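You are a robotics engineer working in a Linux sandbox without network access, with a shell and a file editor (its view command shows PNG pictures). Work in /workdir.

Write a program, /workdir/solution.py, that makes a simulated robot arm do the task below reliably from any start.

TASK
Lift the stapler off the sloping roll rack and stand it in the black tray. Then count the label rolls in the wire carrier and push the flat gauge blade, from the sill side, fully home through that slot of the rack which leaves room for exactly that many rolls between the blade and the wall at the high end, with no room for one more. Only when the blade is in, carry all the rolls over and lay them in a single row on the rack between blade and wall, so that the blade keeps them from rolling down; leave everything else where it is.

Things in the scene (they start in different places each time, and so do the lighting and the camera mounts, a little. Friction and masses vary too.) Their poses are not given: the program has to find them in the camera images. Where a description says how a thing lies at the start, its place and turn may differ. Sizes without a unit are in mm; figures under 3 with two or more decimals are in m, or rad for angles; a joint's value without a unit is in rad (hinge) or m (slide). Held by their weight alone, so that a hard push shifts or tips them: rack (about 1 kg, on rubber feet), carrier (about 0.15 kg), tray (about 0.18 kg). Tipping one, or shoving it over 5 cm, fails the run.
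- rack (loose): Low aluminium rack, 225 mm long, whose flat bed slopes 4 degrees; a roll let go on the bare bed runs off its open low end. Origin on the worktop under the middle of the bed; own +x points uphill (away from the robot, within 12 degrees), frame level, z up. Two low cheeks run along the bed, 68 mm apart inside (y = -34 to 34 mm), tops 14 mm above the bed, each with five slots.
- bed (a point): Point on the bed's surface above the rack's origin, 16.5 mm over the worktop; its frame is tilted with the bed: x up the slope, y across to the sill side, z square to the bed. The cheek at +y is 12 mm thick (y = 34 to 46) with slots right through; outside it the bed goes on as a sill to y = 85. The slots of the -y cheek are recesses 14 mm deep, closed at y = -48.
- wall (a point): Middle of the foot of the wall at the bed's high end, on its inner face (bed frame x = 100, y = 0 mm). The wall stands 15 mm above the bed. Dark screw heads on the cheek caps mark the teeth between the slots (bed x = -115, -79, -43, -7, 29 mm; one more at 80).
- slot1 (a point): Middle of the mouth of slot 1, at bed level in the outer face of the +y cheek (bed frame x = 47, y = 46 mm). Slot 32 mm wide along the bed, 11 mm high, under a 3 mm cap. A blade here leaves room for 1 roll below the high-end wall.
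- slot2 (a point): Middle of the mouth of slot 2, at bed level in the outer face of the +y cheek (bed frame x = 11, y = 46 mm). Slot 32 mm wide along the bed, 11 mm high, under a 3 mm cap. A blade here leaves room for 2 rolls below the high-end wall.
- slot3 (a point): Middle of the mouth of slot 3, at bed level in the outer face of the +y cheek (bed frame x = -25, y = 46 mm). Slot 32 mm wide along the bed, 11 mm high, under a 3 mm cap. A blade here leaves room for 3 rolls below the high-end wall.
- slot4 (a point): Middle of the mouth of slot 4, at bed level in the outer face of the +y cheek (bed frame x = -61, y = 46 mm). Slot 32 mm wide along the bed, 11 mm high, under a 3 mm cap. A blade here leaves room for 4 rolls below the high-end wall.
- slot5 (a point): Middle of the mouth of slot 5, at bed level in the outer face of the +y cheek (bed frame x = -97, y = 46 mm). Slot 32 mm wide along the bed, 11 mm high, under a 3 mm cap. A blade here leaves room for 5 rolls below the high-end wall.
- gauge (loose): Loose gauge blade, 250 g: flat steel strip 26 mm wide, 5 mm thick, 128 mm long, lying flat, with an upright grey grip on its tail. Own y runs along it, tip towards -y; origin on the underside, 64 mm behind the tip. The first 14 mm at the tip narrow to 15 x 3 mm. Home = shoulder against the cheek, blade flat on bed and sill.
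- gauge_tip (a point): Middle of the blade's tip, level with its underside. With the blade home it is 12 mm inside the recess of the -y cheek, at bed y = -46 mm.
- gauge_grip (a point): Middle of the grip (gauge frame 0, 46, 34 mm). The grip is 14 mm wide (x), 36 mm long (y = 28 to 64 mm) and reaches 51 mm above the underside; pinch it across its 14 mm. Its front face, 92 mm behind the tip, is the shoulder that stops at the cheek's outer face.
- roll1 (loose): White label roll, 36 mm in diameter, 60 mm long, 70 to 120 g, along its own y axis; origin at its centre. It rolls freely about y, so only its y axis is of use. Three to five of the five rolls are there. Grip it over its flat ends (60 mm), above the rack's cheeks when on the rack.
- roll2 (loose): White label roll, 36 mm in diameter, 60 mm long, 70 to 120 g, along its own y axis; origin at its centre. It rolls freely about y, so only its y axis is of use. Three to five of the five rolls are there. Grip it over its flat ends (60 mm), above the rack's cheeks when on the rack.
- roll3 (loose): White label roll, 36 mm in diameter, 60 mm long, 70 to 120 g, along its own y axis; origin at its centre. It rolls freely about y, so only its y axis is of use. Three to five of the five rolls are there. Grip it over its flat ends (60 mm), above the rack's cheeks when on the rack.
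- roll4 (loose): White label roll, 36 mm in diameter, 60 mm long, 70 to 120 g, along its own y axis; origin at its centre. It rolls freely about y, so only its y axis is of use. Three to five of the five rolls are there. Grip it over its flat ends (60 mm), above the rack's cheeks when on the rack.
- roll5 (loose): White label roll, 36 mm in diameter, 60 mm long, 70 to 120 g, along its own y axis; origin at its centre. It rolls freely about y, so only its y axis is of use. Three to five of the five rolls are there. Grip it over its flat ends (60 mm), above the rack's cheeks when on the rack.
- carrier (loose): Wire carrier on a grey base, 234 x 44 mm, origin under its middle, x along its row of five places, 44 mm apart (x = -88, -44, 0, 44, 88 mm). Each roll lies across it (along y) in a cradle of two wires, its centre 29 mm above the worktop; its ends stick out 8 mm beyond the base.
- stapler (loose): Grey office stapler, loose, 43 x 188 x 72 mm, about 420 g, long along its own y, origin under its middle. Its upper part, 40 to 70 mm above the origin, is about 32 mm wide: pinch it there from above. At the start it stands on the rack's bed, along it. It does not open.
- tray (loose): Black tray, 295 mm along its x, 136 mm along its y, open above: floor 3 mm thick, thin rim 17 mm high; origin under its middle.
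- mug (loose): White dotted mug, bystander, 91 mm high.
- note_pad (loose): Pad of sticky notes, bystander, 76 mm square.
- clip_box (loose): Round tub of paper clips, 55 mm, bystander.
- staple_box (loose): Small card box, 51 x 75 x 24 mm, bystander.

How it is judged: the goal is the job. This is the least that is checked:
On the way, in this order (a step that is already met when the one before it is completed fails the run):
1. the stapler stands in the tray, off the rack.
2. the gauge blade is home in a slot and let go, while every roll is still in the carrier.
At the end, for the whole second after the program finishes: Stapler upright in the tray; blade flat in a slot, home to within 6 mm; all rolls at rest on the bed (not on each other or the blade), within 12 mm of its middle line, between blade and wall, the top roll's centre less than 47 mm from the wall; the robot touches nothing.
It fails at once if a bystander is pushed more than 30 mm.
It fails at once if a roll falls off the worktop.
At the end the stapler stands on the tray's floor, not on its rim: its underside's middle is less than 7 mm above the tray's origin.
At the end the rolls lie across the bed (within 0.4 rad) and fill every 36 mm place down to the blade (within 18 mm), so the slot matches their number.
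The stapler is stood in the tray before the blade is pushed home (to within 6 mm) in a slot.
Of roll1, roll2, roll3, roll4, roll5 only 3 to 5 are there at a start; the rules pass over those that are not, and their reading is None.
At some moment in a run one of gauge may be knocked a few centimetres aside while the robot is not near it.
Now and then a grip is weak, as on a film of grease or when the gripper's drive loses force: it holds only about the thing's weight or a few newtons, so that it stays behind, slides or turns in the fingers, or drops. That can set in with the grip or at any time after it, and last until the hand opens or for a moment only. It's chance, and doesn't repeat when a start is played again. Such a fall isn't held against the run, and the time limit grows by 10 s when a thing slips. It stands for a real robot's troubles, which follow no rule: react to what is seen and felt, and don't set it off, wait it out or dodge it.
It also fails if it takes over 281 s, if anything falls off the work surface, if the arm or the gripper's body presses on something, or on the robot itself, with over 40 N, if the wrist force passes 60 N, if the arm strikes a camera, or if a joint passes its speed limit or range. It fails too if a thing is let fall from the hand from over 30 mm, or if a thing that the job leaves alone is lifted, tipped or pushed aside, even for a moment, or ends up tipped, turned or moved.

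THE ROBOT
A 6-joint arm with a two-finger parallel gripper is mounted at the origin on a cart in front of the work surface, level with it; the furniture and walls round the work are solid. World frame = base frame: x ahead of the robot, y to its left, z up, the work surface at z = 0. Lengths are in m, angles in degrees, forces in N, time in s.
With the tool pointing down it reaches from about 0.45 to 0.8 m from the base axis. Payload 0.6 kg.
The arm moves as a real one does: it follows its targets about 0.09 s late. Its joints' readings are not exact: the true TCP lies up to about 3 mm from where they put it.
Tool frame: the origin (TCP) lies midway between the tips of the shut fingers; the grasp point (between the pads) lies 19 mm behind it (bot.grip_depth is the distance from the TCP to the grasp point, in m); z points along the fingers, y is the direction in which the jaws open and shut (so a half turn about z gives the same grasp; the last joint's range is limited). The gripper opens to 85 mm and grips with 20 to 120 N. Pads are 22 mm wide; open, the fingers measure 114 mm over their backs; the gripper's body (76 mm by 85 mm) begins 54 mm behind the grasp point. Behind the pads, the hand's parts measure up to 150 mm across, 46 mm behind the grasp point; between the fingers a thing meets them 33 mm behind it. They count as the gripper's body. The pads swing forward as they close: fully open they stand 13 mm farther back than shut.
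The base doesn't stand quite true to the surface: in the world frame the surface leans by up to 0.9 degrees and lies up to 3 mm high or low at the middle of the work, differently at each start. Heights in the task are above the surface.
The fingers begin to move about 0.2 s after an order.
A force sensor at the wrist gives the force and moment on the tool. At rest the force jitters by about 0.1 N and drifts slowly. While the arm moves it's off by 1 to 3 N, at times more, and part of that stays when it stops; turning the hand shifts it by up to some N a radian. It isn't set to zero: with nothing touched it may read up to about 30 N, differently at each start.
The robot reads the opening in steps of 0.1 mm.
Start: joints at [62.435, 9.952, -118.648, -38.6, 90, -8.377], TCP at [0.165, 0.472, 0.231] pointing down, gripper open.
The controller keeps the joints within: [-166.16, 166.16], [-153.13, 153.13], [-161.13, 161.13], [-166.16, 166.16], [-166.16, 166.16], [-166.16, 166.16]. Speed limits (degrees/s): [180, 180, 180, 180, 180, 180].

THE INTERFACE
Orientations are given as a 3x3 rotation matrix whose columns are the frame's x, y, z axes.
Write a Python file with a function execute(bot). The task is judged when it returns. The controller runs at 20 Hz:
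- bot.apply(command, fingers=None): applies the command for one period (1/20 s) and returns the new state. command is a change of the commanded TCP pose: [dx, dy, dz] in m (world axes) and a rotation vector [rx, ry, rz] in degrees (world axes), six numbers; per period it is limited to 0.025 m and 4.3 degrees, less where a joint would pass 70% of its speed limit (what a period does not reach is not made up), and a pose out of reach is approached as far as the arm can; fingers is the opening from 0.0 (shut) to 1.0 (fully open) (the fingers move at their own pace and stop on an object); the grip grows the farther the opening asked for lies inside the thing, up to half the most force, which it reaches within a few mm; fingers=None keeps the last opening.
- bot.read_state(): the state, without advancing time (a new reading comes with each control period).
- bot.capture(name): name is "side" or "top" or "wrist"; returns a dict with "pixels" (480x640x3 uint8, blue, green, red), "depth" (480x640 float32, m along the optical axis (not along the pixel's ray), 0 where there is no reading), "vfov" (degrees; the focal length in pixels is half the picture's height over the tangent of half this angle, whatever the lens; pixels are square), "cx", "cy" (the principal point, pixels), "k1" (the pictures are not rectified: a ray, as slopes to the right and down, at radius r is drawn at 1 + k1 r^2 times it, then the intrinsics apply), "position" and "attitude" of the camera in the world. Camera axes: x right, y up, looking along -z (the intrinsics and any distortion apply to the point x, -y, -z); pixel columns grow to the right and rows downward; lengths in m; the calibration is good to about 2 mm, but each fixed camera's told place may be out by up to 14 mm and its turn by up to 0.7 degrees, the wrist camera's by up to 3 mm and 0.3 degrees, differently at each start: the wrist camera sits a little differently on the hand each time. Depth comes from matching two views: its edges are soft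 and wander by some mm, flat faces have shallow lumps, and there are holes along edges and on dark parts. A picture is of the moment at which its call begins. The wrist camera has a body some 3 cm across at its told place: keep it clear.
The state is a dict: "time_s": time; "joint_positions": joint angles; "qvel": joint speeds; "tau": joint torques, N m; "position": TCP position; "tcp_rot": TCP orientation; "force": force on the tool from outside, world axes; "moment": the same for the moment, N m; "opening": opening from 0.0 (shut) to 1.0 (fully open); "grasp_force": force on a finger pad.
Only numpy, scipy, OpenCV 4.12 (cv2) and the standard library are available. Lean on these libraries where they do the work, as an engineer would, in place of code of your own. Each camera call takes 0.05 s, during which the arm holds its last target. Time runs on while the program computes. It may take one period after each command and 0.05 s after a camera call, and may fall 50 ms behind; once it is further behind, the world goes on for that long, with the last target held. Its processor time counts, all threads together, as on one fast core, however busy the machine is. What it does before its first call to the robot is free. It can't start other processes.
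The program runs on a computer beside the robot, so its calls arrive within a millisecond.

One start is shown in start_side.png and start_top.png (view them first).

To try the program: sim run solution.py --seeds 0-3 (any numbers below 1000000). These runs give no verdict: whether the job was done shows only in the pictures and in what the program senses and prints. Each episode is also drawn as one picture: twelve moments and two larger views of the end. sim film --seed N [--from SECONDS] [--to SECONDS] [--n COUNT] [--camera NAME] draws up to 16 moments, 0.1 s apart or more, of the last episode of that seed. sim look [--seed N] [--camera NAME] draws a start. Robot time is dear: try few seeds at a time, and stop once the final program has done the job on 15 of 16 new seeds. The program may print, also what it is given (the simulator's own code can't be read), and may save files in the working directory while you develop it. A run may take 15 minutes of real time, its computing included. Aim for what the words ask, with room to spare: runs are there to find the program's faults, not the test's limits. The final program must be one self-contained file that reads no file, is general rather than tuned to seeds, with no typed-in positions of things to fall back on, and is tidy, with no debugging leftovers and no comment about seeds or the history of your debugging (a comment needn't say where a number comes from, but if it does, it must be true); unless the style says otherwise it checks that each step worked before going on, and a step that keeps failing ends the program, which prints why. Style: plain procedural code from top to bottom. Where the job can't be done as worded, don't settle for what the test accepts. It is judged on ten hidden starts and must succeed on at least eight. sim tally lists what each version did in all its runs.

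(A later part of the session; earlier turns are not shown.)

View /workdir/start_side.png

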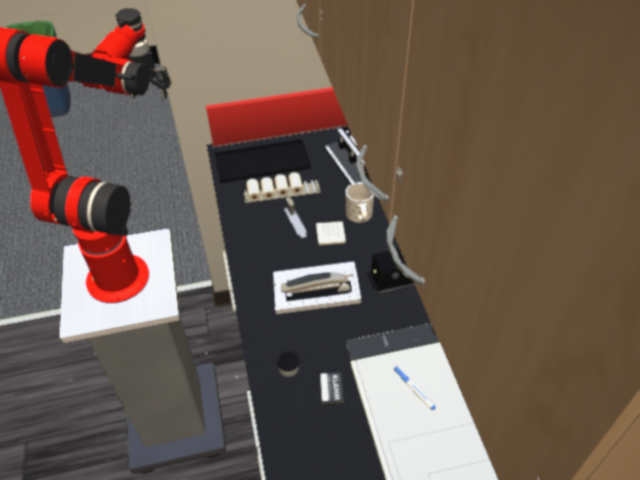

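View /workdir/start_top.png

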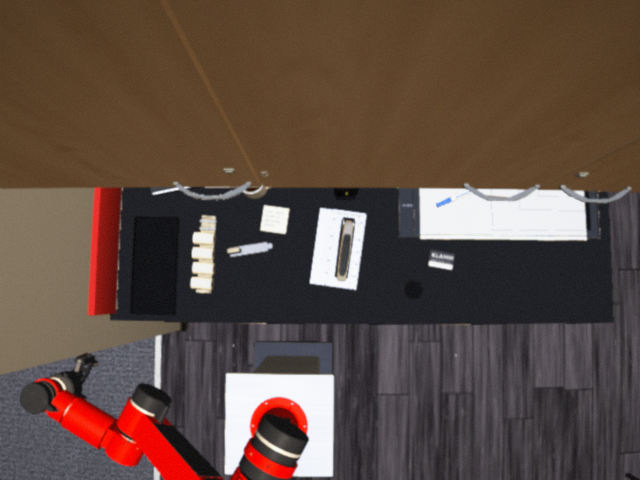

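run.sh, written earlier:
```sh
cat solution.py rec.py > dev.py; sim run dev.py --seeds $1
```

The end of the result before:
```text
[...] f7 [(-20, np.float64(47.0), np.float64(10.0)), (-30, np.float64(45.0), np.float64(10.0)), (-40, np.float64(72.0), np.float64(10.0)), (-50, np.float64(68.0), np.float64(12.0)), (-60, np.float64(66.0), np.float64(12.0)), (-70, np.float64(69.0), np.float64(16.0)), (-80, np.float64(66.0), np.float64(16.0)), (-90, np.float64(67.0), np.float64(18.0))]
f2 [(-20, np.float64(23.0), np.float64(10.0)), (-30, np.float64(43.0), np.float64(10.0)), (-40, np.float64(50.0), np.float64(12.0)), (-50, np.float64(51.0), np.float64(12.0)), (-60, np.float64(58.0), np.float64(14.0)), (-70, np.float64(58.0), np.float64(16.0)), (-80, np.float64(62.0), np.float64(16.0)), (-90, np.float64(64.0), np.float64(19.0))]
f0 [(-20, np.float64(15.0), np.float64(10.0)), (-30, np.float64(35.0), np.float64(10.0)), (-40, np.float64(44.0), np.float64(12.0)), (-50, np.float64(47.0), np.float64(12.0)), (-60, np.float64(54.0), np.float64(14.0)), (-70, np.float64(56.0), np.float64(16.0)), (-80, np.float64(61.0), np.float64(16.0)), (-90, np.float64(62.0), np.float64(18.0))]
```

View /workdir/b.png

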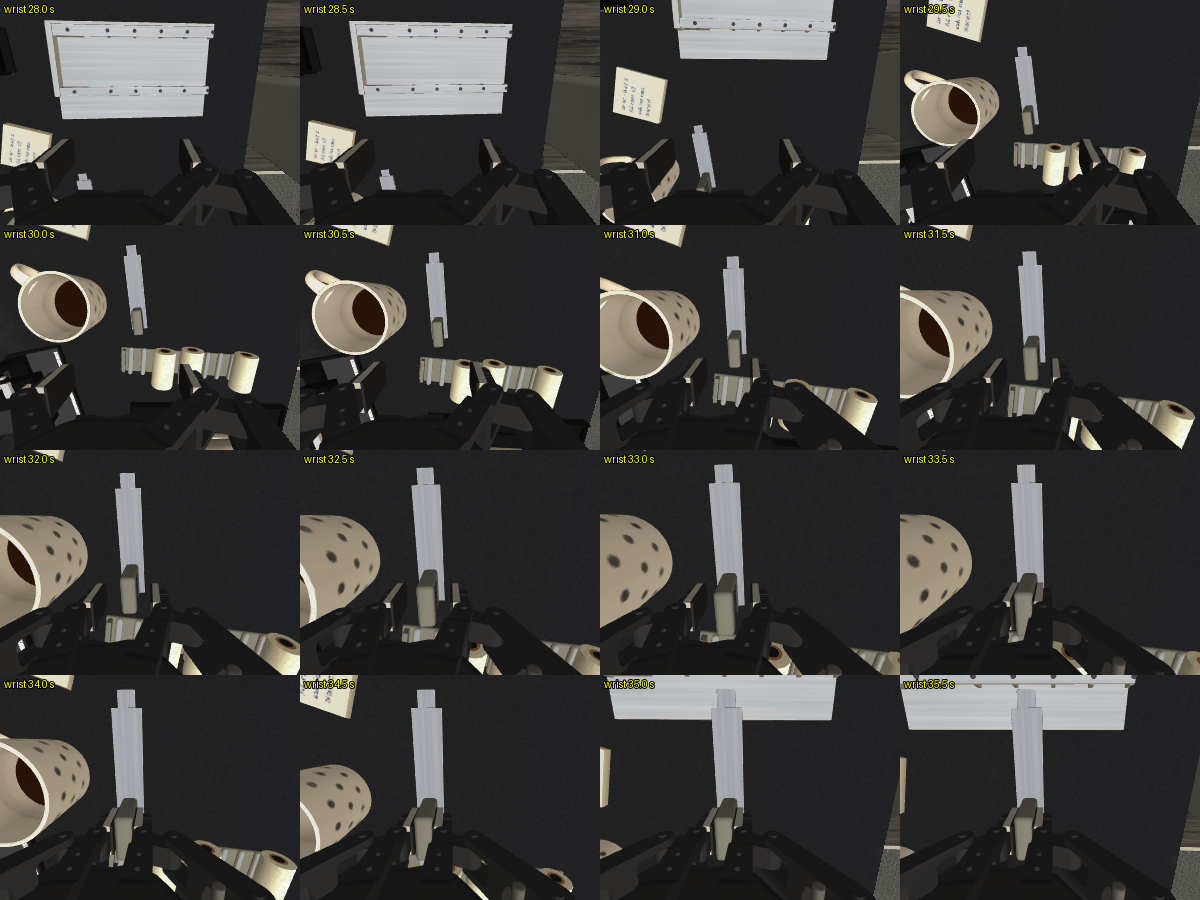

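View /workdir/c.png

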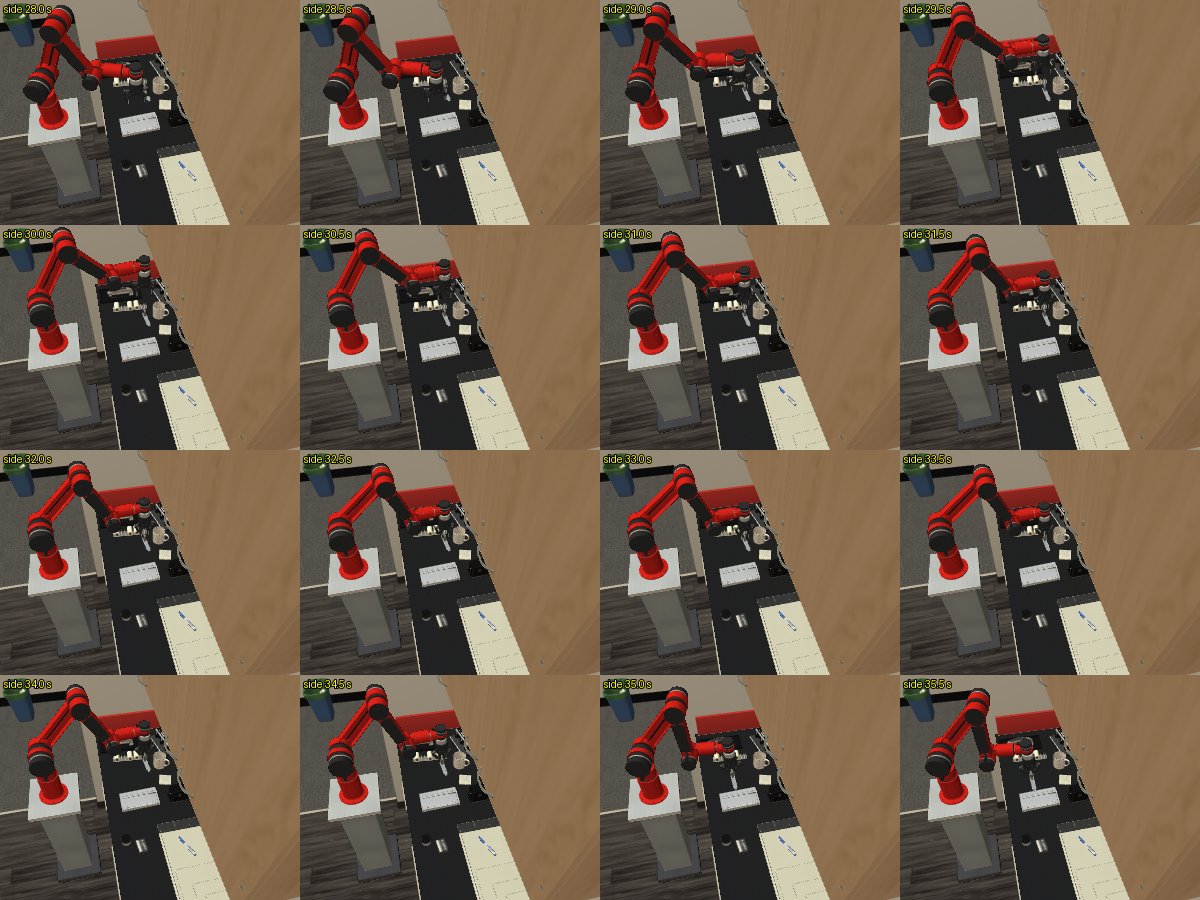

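```bash
cd /workdir; cp solution.py sol_v14.py; python3 - <<'E'
from ed import *
block('def hand_clearance','def choose_grip','')
rep('''def grasp(bot, pose''','''def hand_clearance(pose, width, thing, half_size):
    """Room between the hand, open to width at a tool pose, and all but the box round a thing.
    It is counted up to 1 cm, and turns negative as more of the map lies within the hand."""
    cells = np.argwhere(scene["heights"] > pose[2, 3] - 0.008)
    tops = np.c_[MAP_CORNER + (cells + 0.5) * MAP_CELL, scene["heights"][tuple(cells.T)]]
    tops = tops[np.any(np.abs(local(thing, tops)) > np.add(half_size, 0.008), axis=1)]
    points = local(pose, np.vstack([tops - (0, 0, drop) for drop in (0, 0.015, 0.03, 0.045)]))
    parts = [((0, 0, -0.027), (0.012, width / 2 + 0.015, 0.023)),       # fingers
             ((0, 0, -0.077), (0.020, width / 4 + 0.054, 0.033)),       # their links
             ((0, 0, -0.125), (0.040, 0.043, 0.052))]                   # body
    gaps = np.min([np.linalg.norm(np.maximum(np.abs(points - middle) - half, 0), axis=1)
                   for middle, half in parts], axis=0)
    return gaps.min(initial=0.01) - 0.0002 * np.sum(gaps == 0)


def grasp(bot, pose''')
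rep('''    return max(grips, key=lambda grip: hand_clearance(grip[0], grip[1] + ROLL_SPARE, roll)
''','''    size = (ROLL_RADIUS, ROLL_LENGTH / 2, ROLL_RADIUS)
    return max(grips, key=lambda grip: hand_clearance(grip[0], grip[1] + ROLL_SPARE, roll, size)
''')
block('def clear_height','def lift','''def clear_height(goal, outline, hang):
    """TCP height at which the hand, and a load hanging `hang` below it, clear the way to goal."""
    way = between(hand["pose"], goal, np.linspace(0, 1, 30))
    return 0.015 + max(scene["heights"][covered_cells(pose, shape)].max(initial=0) + below
                       for pose in way for shape, below in ((outline, hang), (HAND_OUTLINE, -0.03)))


''')
rep('''# Outlines (x from, x to, half width) in the tool frame of the fingers with each load.
''','''# Outlines (x from, x to, half width) in the tool frame: the hand, and the fingers with each load.
HAND_OUTLINE = (-0.040, 0.040, 0.075)
''')
rep('''def insert_gauge(''','''def free_gauge(bot, gauge):
    """If the usual grip would brush a tall neighbour, move the gauge out into the open with
    a grip that has room. Returns whether this was needed."""
    def room(grip, width):
        return hand_clearance(gauge @ grip, width + GAUGE_SPARE, gauge, (0.035, 0.012, 0.045))

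    grips = [(frame((0, 0, 0.032), turn("z", 90) @ DOWN), GRIP_LENGTH)]
    grips += [(frame((0, 0, 0.030), turn("y", lean) @ DOWN), GRIP_WIDTH) for lean in (0, -30, 30)]
    grip, width = max(grips, key=lambda choice: room(*choice))
    if room(GAUGE_GRIP, GRIP_WIDTH) > min(0.003, room(grip, width) - 0.001):
        return False
    goal = beside_rack(PARKING_Y, 0.03) @ np.linalg.inv(GAUGE_GRIP) @ grip
    if grasp(bot, gauge @ grip, width, GAUGE_SPARE):
        if lift(bot, goal, (-0.12, 0.12, 0.12), (-0.02, 0.02, 0.02), grip[2, 3]):
            carry_over(bot, goal, 0.2)
        set_down(bot)
    return True


def insert_gauge(''')
rep("GRIP_WIDTH, 0.024)","GRIP_WIDTH, GAUGE_SPARE)",2)
rep("beside_rack(0.21, 0.065)","beside_rack(PARKING_Y, 0.065)")
rep("SCREWS = ","PARKING_Y = 0.207                   # and when the gauge is put aside, clear of the sill\nGAUGE_SPARE = 0.020                 # how much wider than the grip the fingers come down\nSCREWS = ")
rep('''            if not (reseat_gauge if in_slot''','''            if not in_slot and free_gauge(bot, gauge):
                print("The gauge lay too near something tall; looking for it again.")
            elif not (reseat_gauge if in_slot''')
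rep("release(bot, 0.038)","release(bot, opening(bot) + GAUGE_SPARE if holding(bot) else GRIP_WIDTH + GAUGE_SPARE)")
save()
E
awk 'length>100' solution.py
# offline: how often would the new check fire on recorded close views of the gauge?
python3 - <<'E'
from lib import *
import solution as S, os
seen=set()
for f in sorted(glob.glob('old/r_*.pkl')):
    d=pickle.load(open(f,'rb')); k=round(d['shots'][1]['err'],7)
    if k in seen: continue
    seen.add(k)
    for c in d['shots'][:16]: c['pixels']=cv2.imdecode(c['pixels'],1); c['depth']=c['depth'].astype(np.float32)/50000
    d['scene']['heights'][:]=0; g=None
    for i,c in enumerate(d['shots'][:16]):
        if i==0 or c['s']['opening']<.95: continue
        v=view(S,d,i)
        if abs(c['s']['position'][2]-.15)<.003 and (g:=S.find_gauge(v)) is not None: break
    if g is not None: print(round(S.hand_clearance(g@S.GAUGE_GRIP,0.034,g,(0.035,0.012,0.045))*1000,1),end=' ')
E
sed -i 's/ blade_still_home/ blade_still_home free_gauge/' rec.py; mv data/r_* old/; bash run.sh 106; sed -n '/find_gauge() -> None/,/push_home/p' data/r_*.txt | cut -c1-190; sim tally | tail -2
```

```text
10.0 10.0 -0.6 -1.8 -1.2 -0.6 1.0 0.4 -1.2 -0.6 -0.6 -0.6 -0.6 seed 106: ran (111.86 s, 3.06 s of it while the program computed)
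  peaks (forces smoothed over 0.04 s; joint_speed as a share of its limit): {'wrist_N': 6.63, 'joint_speed': 0.41}
  printed:
    The stapler stands in the tray.
    The gauge lay too near something tall; looking for it again.
    The blade is home in slot 3.
    All rolls lie between blade and wall.
    tag 27037480 camera err 0.0007588251512040123
seed 106 drawn, picture: /workdir/pics/film_66_106.png
1 run
28.29-28.29 #12 find_gauge() -> None
30.39-30.46 #13 find_gauge() -> <[592.8 127.5   4.4] y-84.8 p-0.3> bed<[ 83.7 306.6 -22.2] y-84.1 p-0.5>
33.11-34.71 #13 feel( <[592.3 127.3  36.4] y5.2 p0.8> 0.0400 6) -> False left[0. 0. 0.]
30.46-35.26 #13 grasp( <[592.3 127.3  36.4] y5.2 p0.8> 0.0360 0.0200) -> True open 34.1 f 64
35.26-36.41 #13 lift( <[496.4  31.   45. ] y-0.7 p0.0> (-0.12, 0.12, 0.12) (-0.02, 0.02, 0.02) 0.0320) -> True
36.41-37.51 #13 carry_over( <[496.4  31.   45. ] y-0.7 p0.0> 0.2000) -> True
37.51-43.46 #13 feel( <[496.4  31.    8. ] y-0.7 p-0.0> 0.0200 2.5000) -> True left[  0.2   0.1 -27.2]
43.46-44.01 #13 feel( <[496.6  30.9   8. ] y-0.7 p-0.0> 0.0100 2.5000) -> True left[  0.5   0.1 -27.3]
37.51-44.01 #13 set_down() -> None
30.46-44.01 #13 free_gauge( <[592.8 127.5   4.4] y-84.8 p-0.3>) -> True
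48.11-48.11 #14 find_bed() -> <[ 503.8 -178.    18.1] y-0.7 p4.8>
48.11-48.11 #14 find_gauge() -> None
49.66-49.66 #15 find_gauge() -> <[496.7  29.5   2.7] y-90.5 p-0.4> bed<[-10.9 207.3 -15.7] y-89.8 p-0.1>
49.66-49.66 #15 free_gauge( <[496.7  29.5   2.7] y-90.5 p-0.4>) -> False
50.71-52.31 #15 feel( <[496.4  27.4  19.7] y-90.5 p-0.4> 0.0400 6) -> False left[0. 0. 0.]
49.66-52.86 #15 grasp( <[496.4  27.4  19.7] y-90.5 p-0.4> 0.0140 0.0200) -> True open 13.1 f 62
52.86-53.36 #15 lift( <[479.2 -13.9  36.4] y-90.7 p-0.3> (-0.028, 0.12, 0.028) (-0.028, 0.028, 0.018) 0.0170) -> True
53.36-53.61 #16 held_gauge() -> <[-2.   0.  17.7] y0.0 p0.1>
53.61-54.11 #16 carry_over( <[479.2 -13.9  36.4] y-90.7 p-0.3>) -> True
54.11-54.36 #17 held_gauge() -> <[-2.   0.  17.4] y0.0 p0.1>
54.71-55.71 #17 feel( <[479.2 -13.8  36.8] y-90.7 p-0.3> 0.0150 3) -> False left[0. 0. 0.]
55.71-58.96 #17 feel( <[ 478.  -110.8   36.2] y-90.7 p-0.3> 0.0350 5) -> False left[0. 0. 0.]
58.96-60.51 #17 feel( <[ 477.9 -119.8   36.2] y-90.7 p-0.3> 0.0050 1.5000) -> True left[-4.7 -0.1  0.1]
60.51-61.41 #17 feel( <[ 478.2 -115.1   34.1] y-90.7 p-0.3> 0.0050 1.5000) -> False left[0. 0. 0.]
55.71-61.41 #17 push_home( <[ 478.  -115.8   36.2] y-90.7 p-0.3>) -> True
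version 15, dev.py: 1 runs, on seeds 106; peak wrist force 7 N, highest fall 0 mm, largest shift of a thing to be left alone 0 mm
The program as it stands hasn't run.
```

```bash
cd /workdir; python3 - <<'E'
from ed import *
rep('''def hand_clearance(pose, width, thing, half_size):
    """Room between the hand, open to width at a tool pose, and all but the box round a thing.
    It is counted up to 1 cm, and turns negative as more of the map lies within the hand."""
    cells = np.argwhere(scene["heights"] > pose[2, 3] - 0.008)''','''def hand_clearance(pose, width, thing, half_size, level=0):
    """Room between the hand, open to width at a tool pose, and whatever is higher than level
    outside the box round a thing. It is counted up to 1 cm, and turns negative as more of the
    map lies within the hand."""
    cells = np.argwhere(scene["heights"] > max(level, pose[2, 3] - 0.008))''')
block('    def room(grip','    goal = beside_rack(PARKING_Y, 0.03)','''    size, tall = (0.035, 0.012, 0.045), gauge[2, 3] + GRIP_HEIGHT + 0.012
    if hand_clearance(gauge @ GAUGE_GRIP, GRIP_WIDTH + GAUGE_SPARE, gauge, size, tall) > 0.004:
        return False
    grips = [(frame((0, 0, 0.032), turn("z", 90) @ DOWN), GRIP_LENGTH)]
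    grips += [(frame((0, 0, 0.030), turn("y", lean) @ DOWN), GRIP_WIDTH) for lean in (0, -30, 30)]
    grip, width = max(grips, key=lambda choice: hand_clearance(
        gauge @ choice[0], choice[1] + GAUGE_SPARE, gauge, size))
''')
save()
E
mv data/r_* old/; python3 - <<'E'
from lib import *
import solution as S, os
seen=set()
for f in sorted(glob.glob('old/r_*.pkl')):
    d=pickle.load(open(f,'rb')); k=round(d['shots'][1]['err'],7)
    if k in seen or len(d['shots'])<16: continue
    seen.add(k)
    for c in d['shots'][:16]: c['pixels']=cv2.imdecode(c['pixels'],1); c['depth']=c['depth'].astype(np.float32)/50000
    d['scene']['heights'][:]=0; g=None
    for i,c in enumerate(d['shots'][:16]):
        if i==0 or c['s']['opening']<.95: continue
        v=view(S,d,i)
        if abs(c['s']['position'][2]-.15)<.003 and (g:=S.find_gauge(v)) is not None: break
    if g is not None: print(f[6:14],round(S.hand_clearance(g@S.GAUGE_GRIP,0.034,g,(0.035,0.012,0.045),g[2,3]+.063)*1000,1),end=' | ')
E
awk 'length>100' solution.py
```

```text
23410444 10.0 | 23432605 10.0 | 23438464 10.0 | 23448977 10.0 | 23722188 10.0 | 23735856 10.0 | 23755424 10.0 | 23805407 10.0 | 24294503 10.0 | 24311468 10.0 | 24336771 10.0 | 24598934 10.0 | 24626569 10.0 | 24631164 10.0 | 24790156 10.0 | 24926620 10.0 | 25691605 10.0 | 25742375 10.0 | 25742988 10.0 | 25756496 10.0 | 27037480 -4.4 |
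```

```bash
cd /workdir; sed -i 's/(scene\["bed"\] @ (-0.01, y, 0, 1))/(scene["bed"] @ (-0.04, y, 0, 1))/' solution.py; grep -n "(-0.04, y" solution.py; python3 -m pyflakes solution.py 2>&1 | head -3; sim run solution.py --seeds 300-307 | grep -v "drawn\|printed"; python3 ends.py 300 301 302 303; cp a.png b.png; python3 ends.py 304 305 306 307; sim tally | tail -1
```

View /workdir/b.png

View /workdir/a.png

```text
586:    spot = (scene["bed"] @ (-0.04, y, 0, 1))[:2]
seed 300: ran (113.67 s, 3.57 s of it while the program computed)
  peaks (forces smoothed over 0.04 s; joint_speed as a share of its limit): {'wrist_N': 5.76, 'joint_speed': 0.41}
    The stapler stands in the tray.
    The gauge lay too near something tall; looking for it again.
    The blade is home in slot 3.
    All rolls lie between blade and wall.
seed 301: ran (114.15 s, 4.35 s of it while the program computed)
  peaks (forces smoothed over 0.04 s; joint_speed as a share of its limit): {'wrist_N': 6.34, 'joint_speed': 0.41}
    The stapler was not held; looking for it again.
    The stapler stands in the tray.
    The blade is home in slot 4.
    All rolls lie between blade and wall.
seed 302: ran (104.27 s, 4.28 s of it while the program computed)
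  peaks (forces smoothed over 0.04 s; joint_speed as a share of its limit): {'wrist_N': 6.28, 'joint_speed': 0.41}
    The stapler stands in the tray.
    The blade is home in slot 4.
    All rolls lie between blade and wall.
seed 303: ran (137.3 s, 5.65 s of it while the program computed)
  peaks (forces smoothed over 0.04 s; joint_speed as a share of its limit): {'wrist_N': 10.3, 'joint_speed': 0.41}
    The stapler was not held; looking for it again.
    The stapler stands in the tray.
    The blade is home in slot 5.
    All rolls lie between blade and wall.
seed 304: ran (112.56 s, 4.56 s of it while the program computed)
  peaks (forces smoothed over 0.04 s; joint_speed as a share of its limit): {'wrist_N': 6.43, 'joint_speed': 0.46}
    The stapler stands in the tray.
    The blade did not go home; looking for it again.
    The blade is home in slot 3.
    All rolls lie between blade and wall.
seed 305: ran (119.52 s, 3.77 s of it while the program computed)
  peaks (forces smoothed over 0.04 s; joint_speed as a share of its limit): {'wrist_N': 7.08, 'joint_speed': 0.41}
    The stapler stands in the tray.
    The gauge lay too near something tall; looking for it again.
    The blade is home in slot 3.
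    All rolls lie between blade and wall.
seed 306: ran (95.49 s, 3.79 s of it while the program computed)
  peaks (forces smoothed over 0.04 s; joint_speed as a share of its limit): {'wrist_N': 6.39, 'joint_speed': 0.41}
    The stapler stands in the tray.
    The blade is home in slot 3.
    All rolls lie between blade and wall.
seed 307: ran (123.5 s, 5.75 s of it while the program computed)
  peaks (forces smoothed over 0.04 s; joint_speed as a share of its limit): {'wrist_N': 5.85, 'joint_speed': 0.41}
    The stapler stands in the tray.
    The blade is home in slot 5.
    All rolls lie between blade and wall.
8 run
version 16, solution.py as it stands: 8 runs, on seeds 300-307; peak wrist force 10 N, highest fall 1 mm, largest shift of a thing to be left alone 0 mm
```

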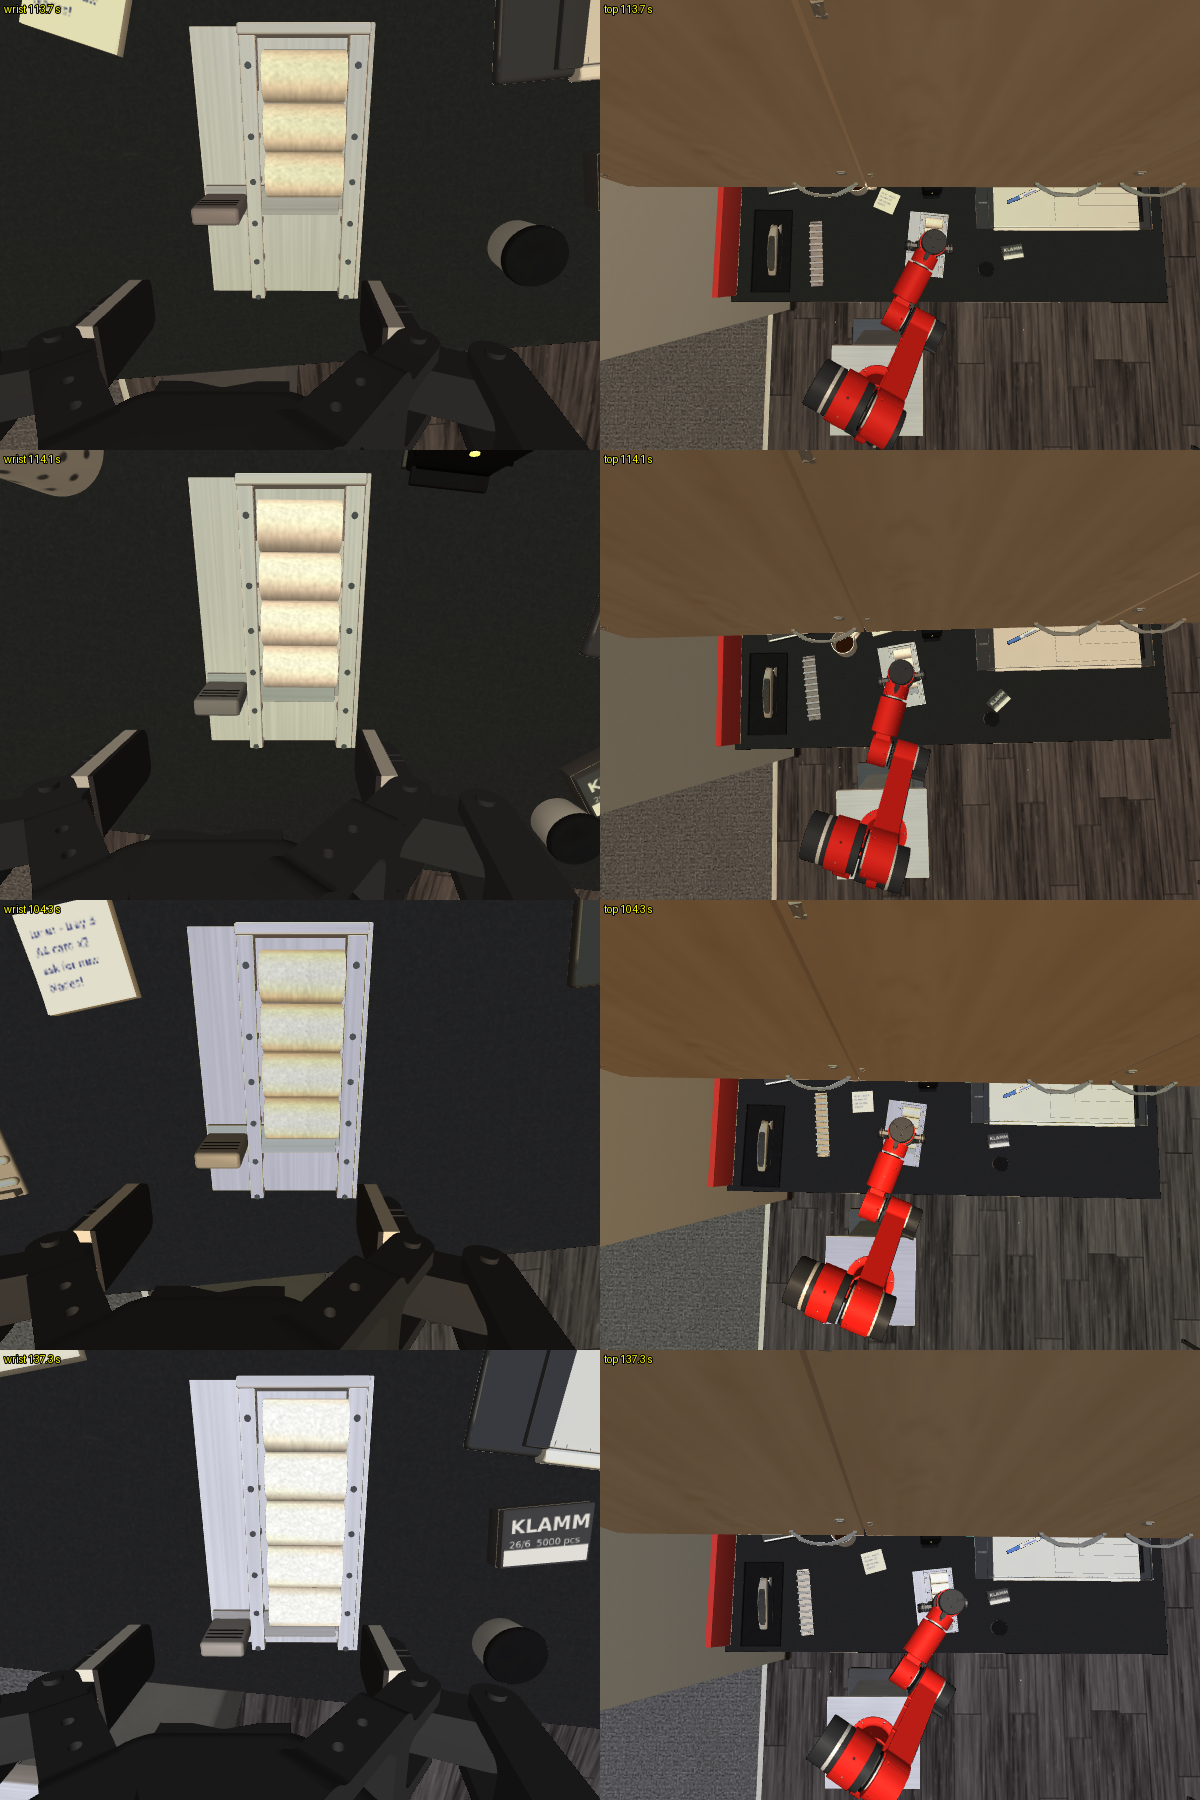

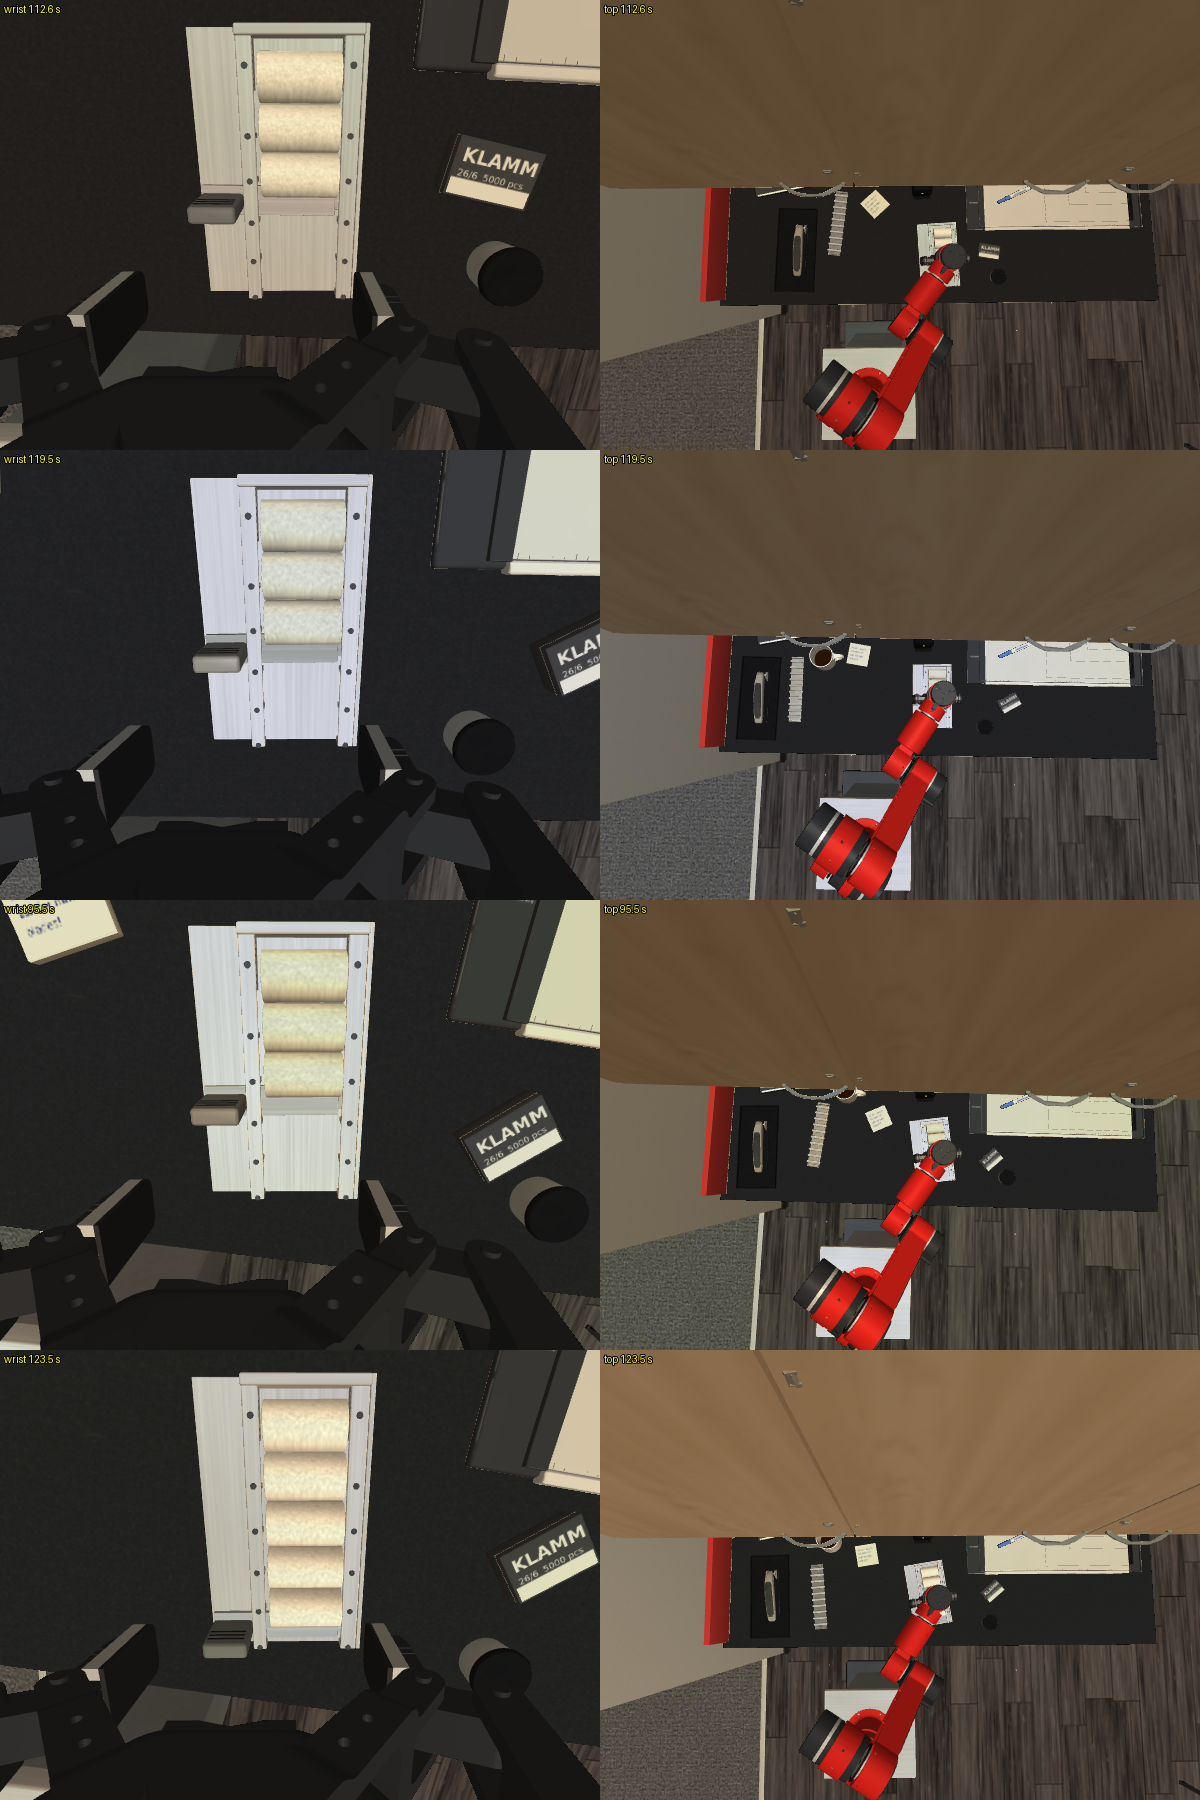

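```bash
cd /workdir; sim run solution.py --seeds 308-315 | grep -v "drawn\|printed"; python3 ends.py 308 309 310 311; cp a.png b.png; python3 ends.py 312 313 314 315; sim tally | tail -1; grep -n "seed\|DBG\|open(" solution.py; wc -l solution.py
```

View /workdir/b.png

View /workdir/a.png

```text
seed 308: ran (110.03 s, 3.88 s of it while the program computed)
  peaks (forces smoothed over 0.04 s; joint_speed as a share of its limit): {'wrist_N': 6.44, 'joint_speed': 0.41}
    The stapler stands in the tray.
    The blade is home in slot 4.
    All rolls lie between blade and wall.
seed 309: ran (90.18 s, 2.88 s of it while the program computed)
  peaks (forces smoothed over 0.04 s; joint_speed as a share of its limit): {'wrist_N': 6.21, 'joint_speed': 0.41}
    The stapler stands in the tray.
    The blade is home in slot 3.
    All rolls lie between blade and wall.
seed 310: ran (113.35 s, 4.1 s of it while the program computed)
  peaks (forces smoothed over 0.04 s; joint_speed as a share of its limit): {'wrist_N': 5.99, 'joint_speed': 0.41}
    The stapler stands in the tray.
    The blade is home in slot 4.
    All rolls lie between blade and wall.
seed 311: ran (124.11 s, 4.91 s of it while the program computed)
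  peaks (forces smoothed over 0.04 s; joint_speed as a share of its limit): {'wrist_N': 6.15, 'joint_speed': 0.41}
    The stapler stands in the tray.
    The blade is home in slot 5.
    All rolls lie between blade and wall.
seed 312: ran (95.01 s, 2.81 s of it while the program computed)
  peaks (forces smoothed over 0.04 s; joint_speed as a share of its limit): {'wrist_N': 5.71, 'joint_speed': 0.41}
    The stapler stands in the tray.
    The blade is home in slot 3.
    All rolls lie between blade and wall.
seed 313: ran (111.59 s, 4.64 s of it while the program computed)
  peaks (forces smoothed over 0.04 s; joint_speed as a share of its limit): {'wrist_N': 6.19, 'joint_speed': 0.41}
    The stapler stands in the tray.
    The blade is home in slot 4.
    All rolls lie between blade and wall.
seed 314: ran (93.82 s, 2.67 s of it while the program computed)
  peaks (forces smoothed over 0.04 s; joint_speed as a share of its limit): {'wrist_N': 6.1, 'joint_speed': 0.41}
    The stapler stands in the tray.
    The blade is home in slot 3.
    All rolls lie between blade and wall.
seed 315: ran (108.62 s, 4.67 s of it while the program computed)
  peaks (forces smoothed over 0.04 s; joint_speed as a share of its limit): {'wrist_N': 5.73, 'joint_speed': 0.41}
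    The stapler stands in the tray.
    The blade is home in slot 4.
    All rolls lie between blade and wall.
8 run
version 16, solution.py as it stands: 16 runs, on seeds 300-315; peak wrist force 10 N, highest fall 1 mm, largest shift of a thing to be left alone 0 mm
986 solution.py
```

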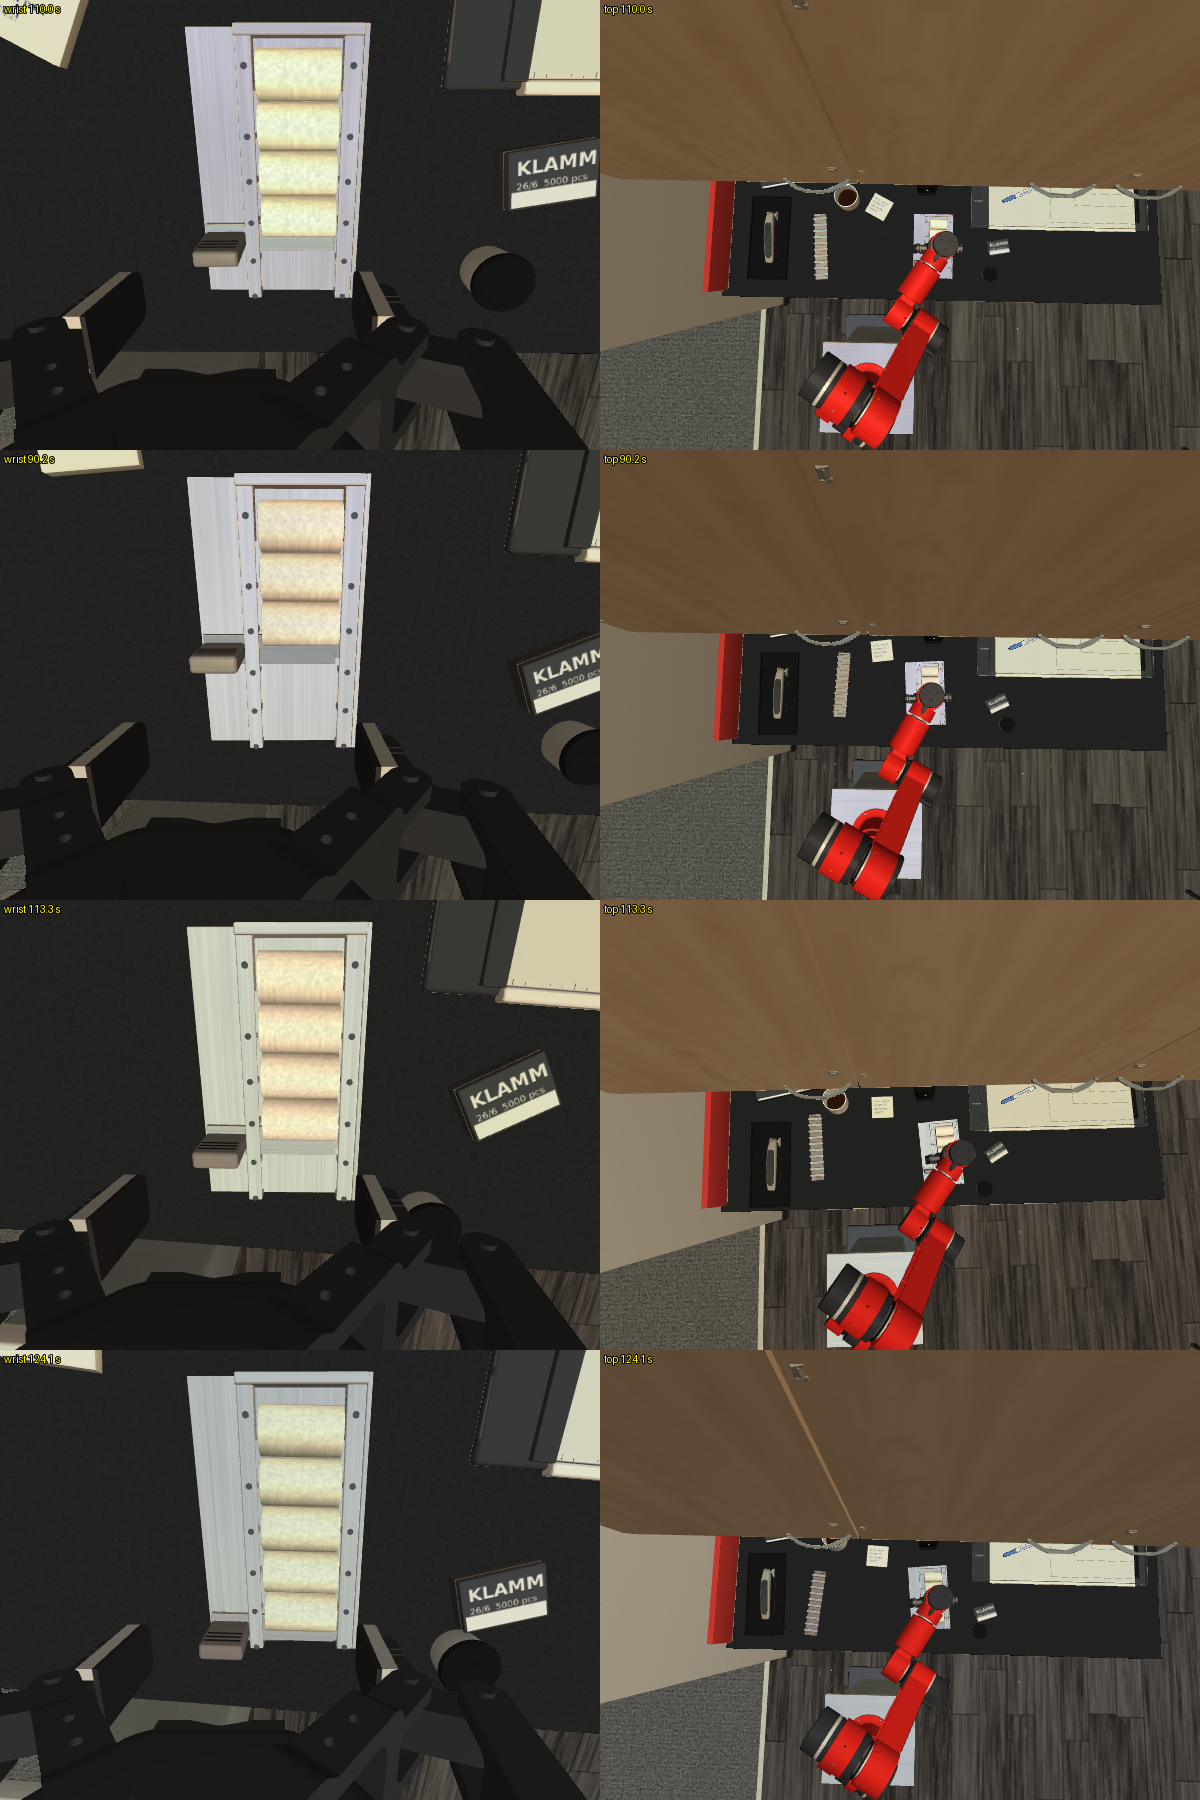

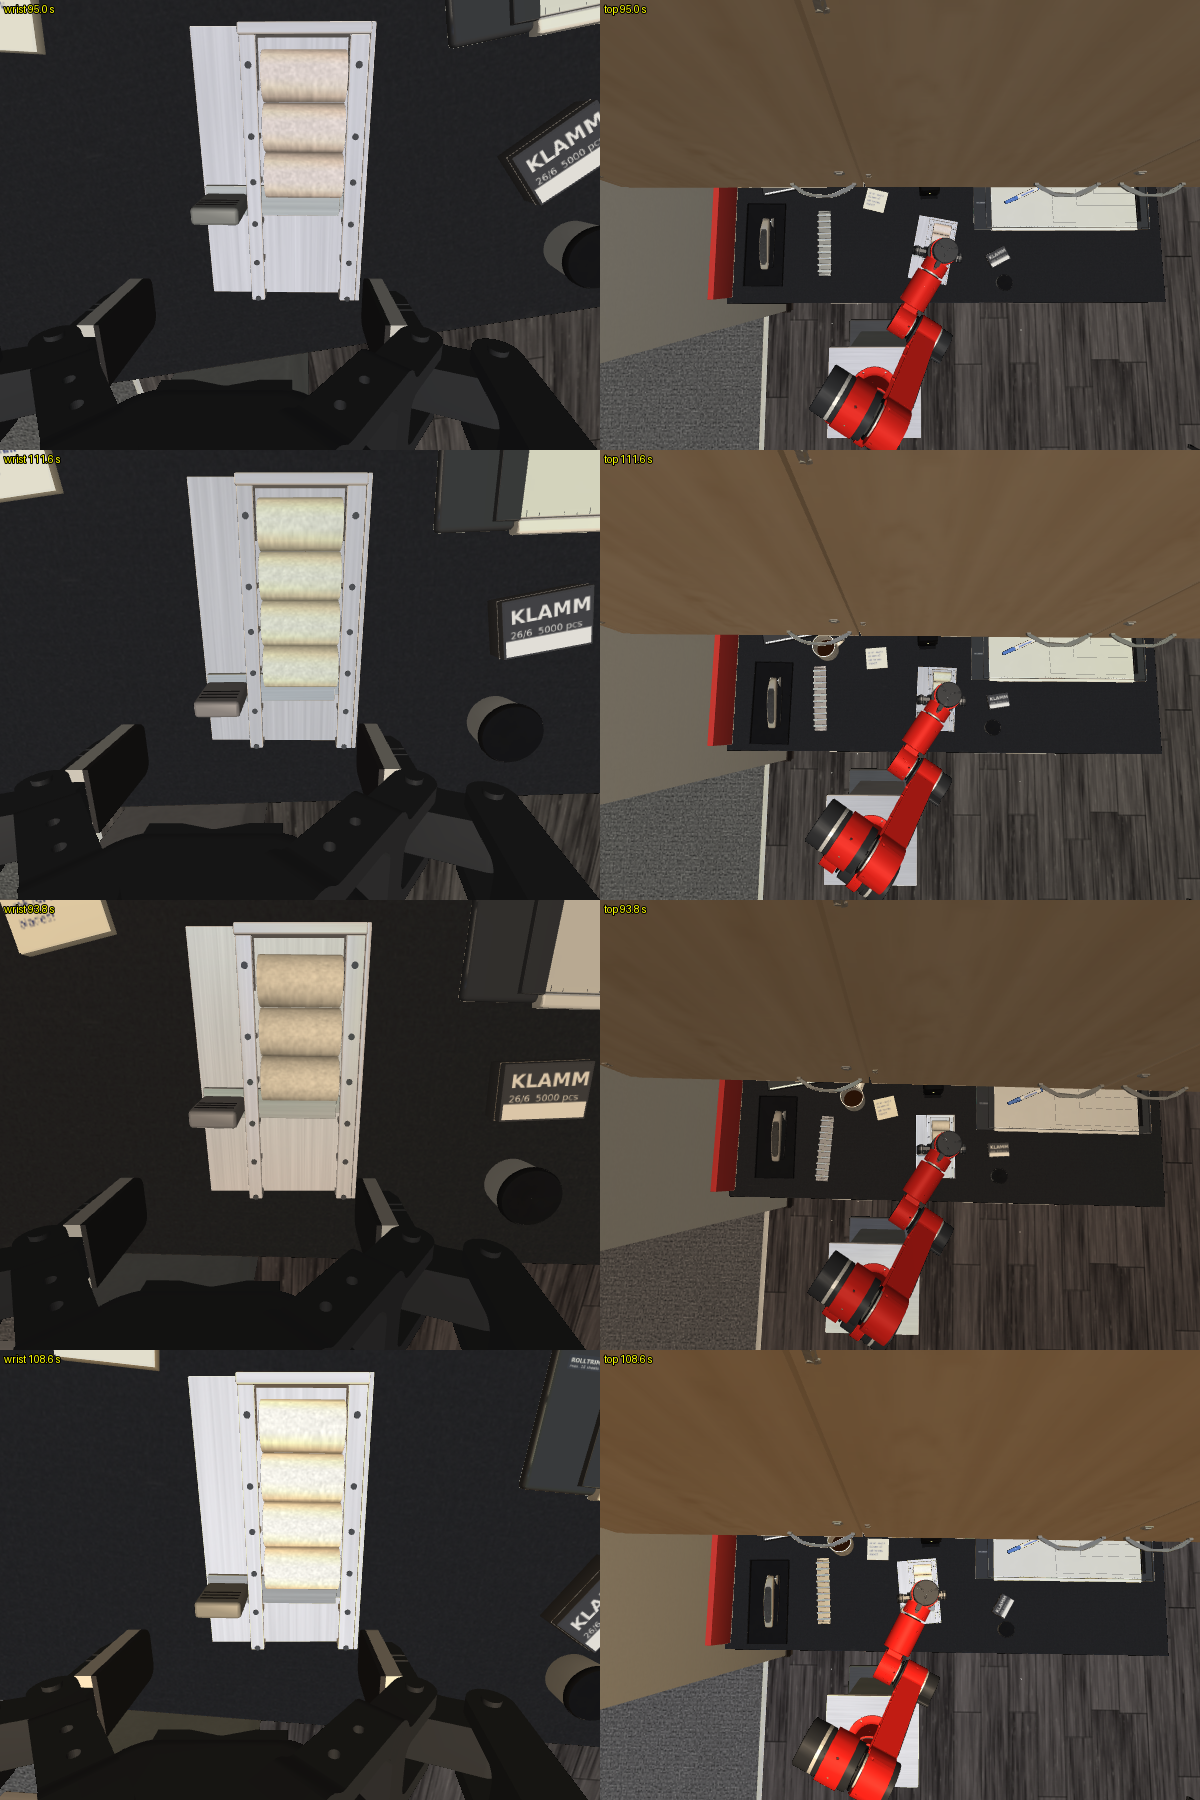

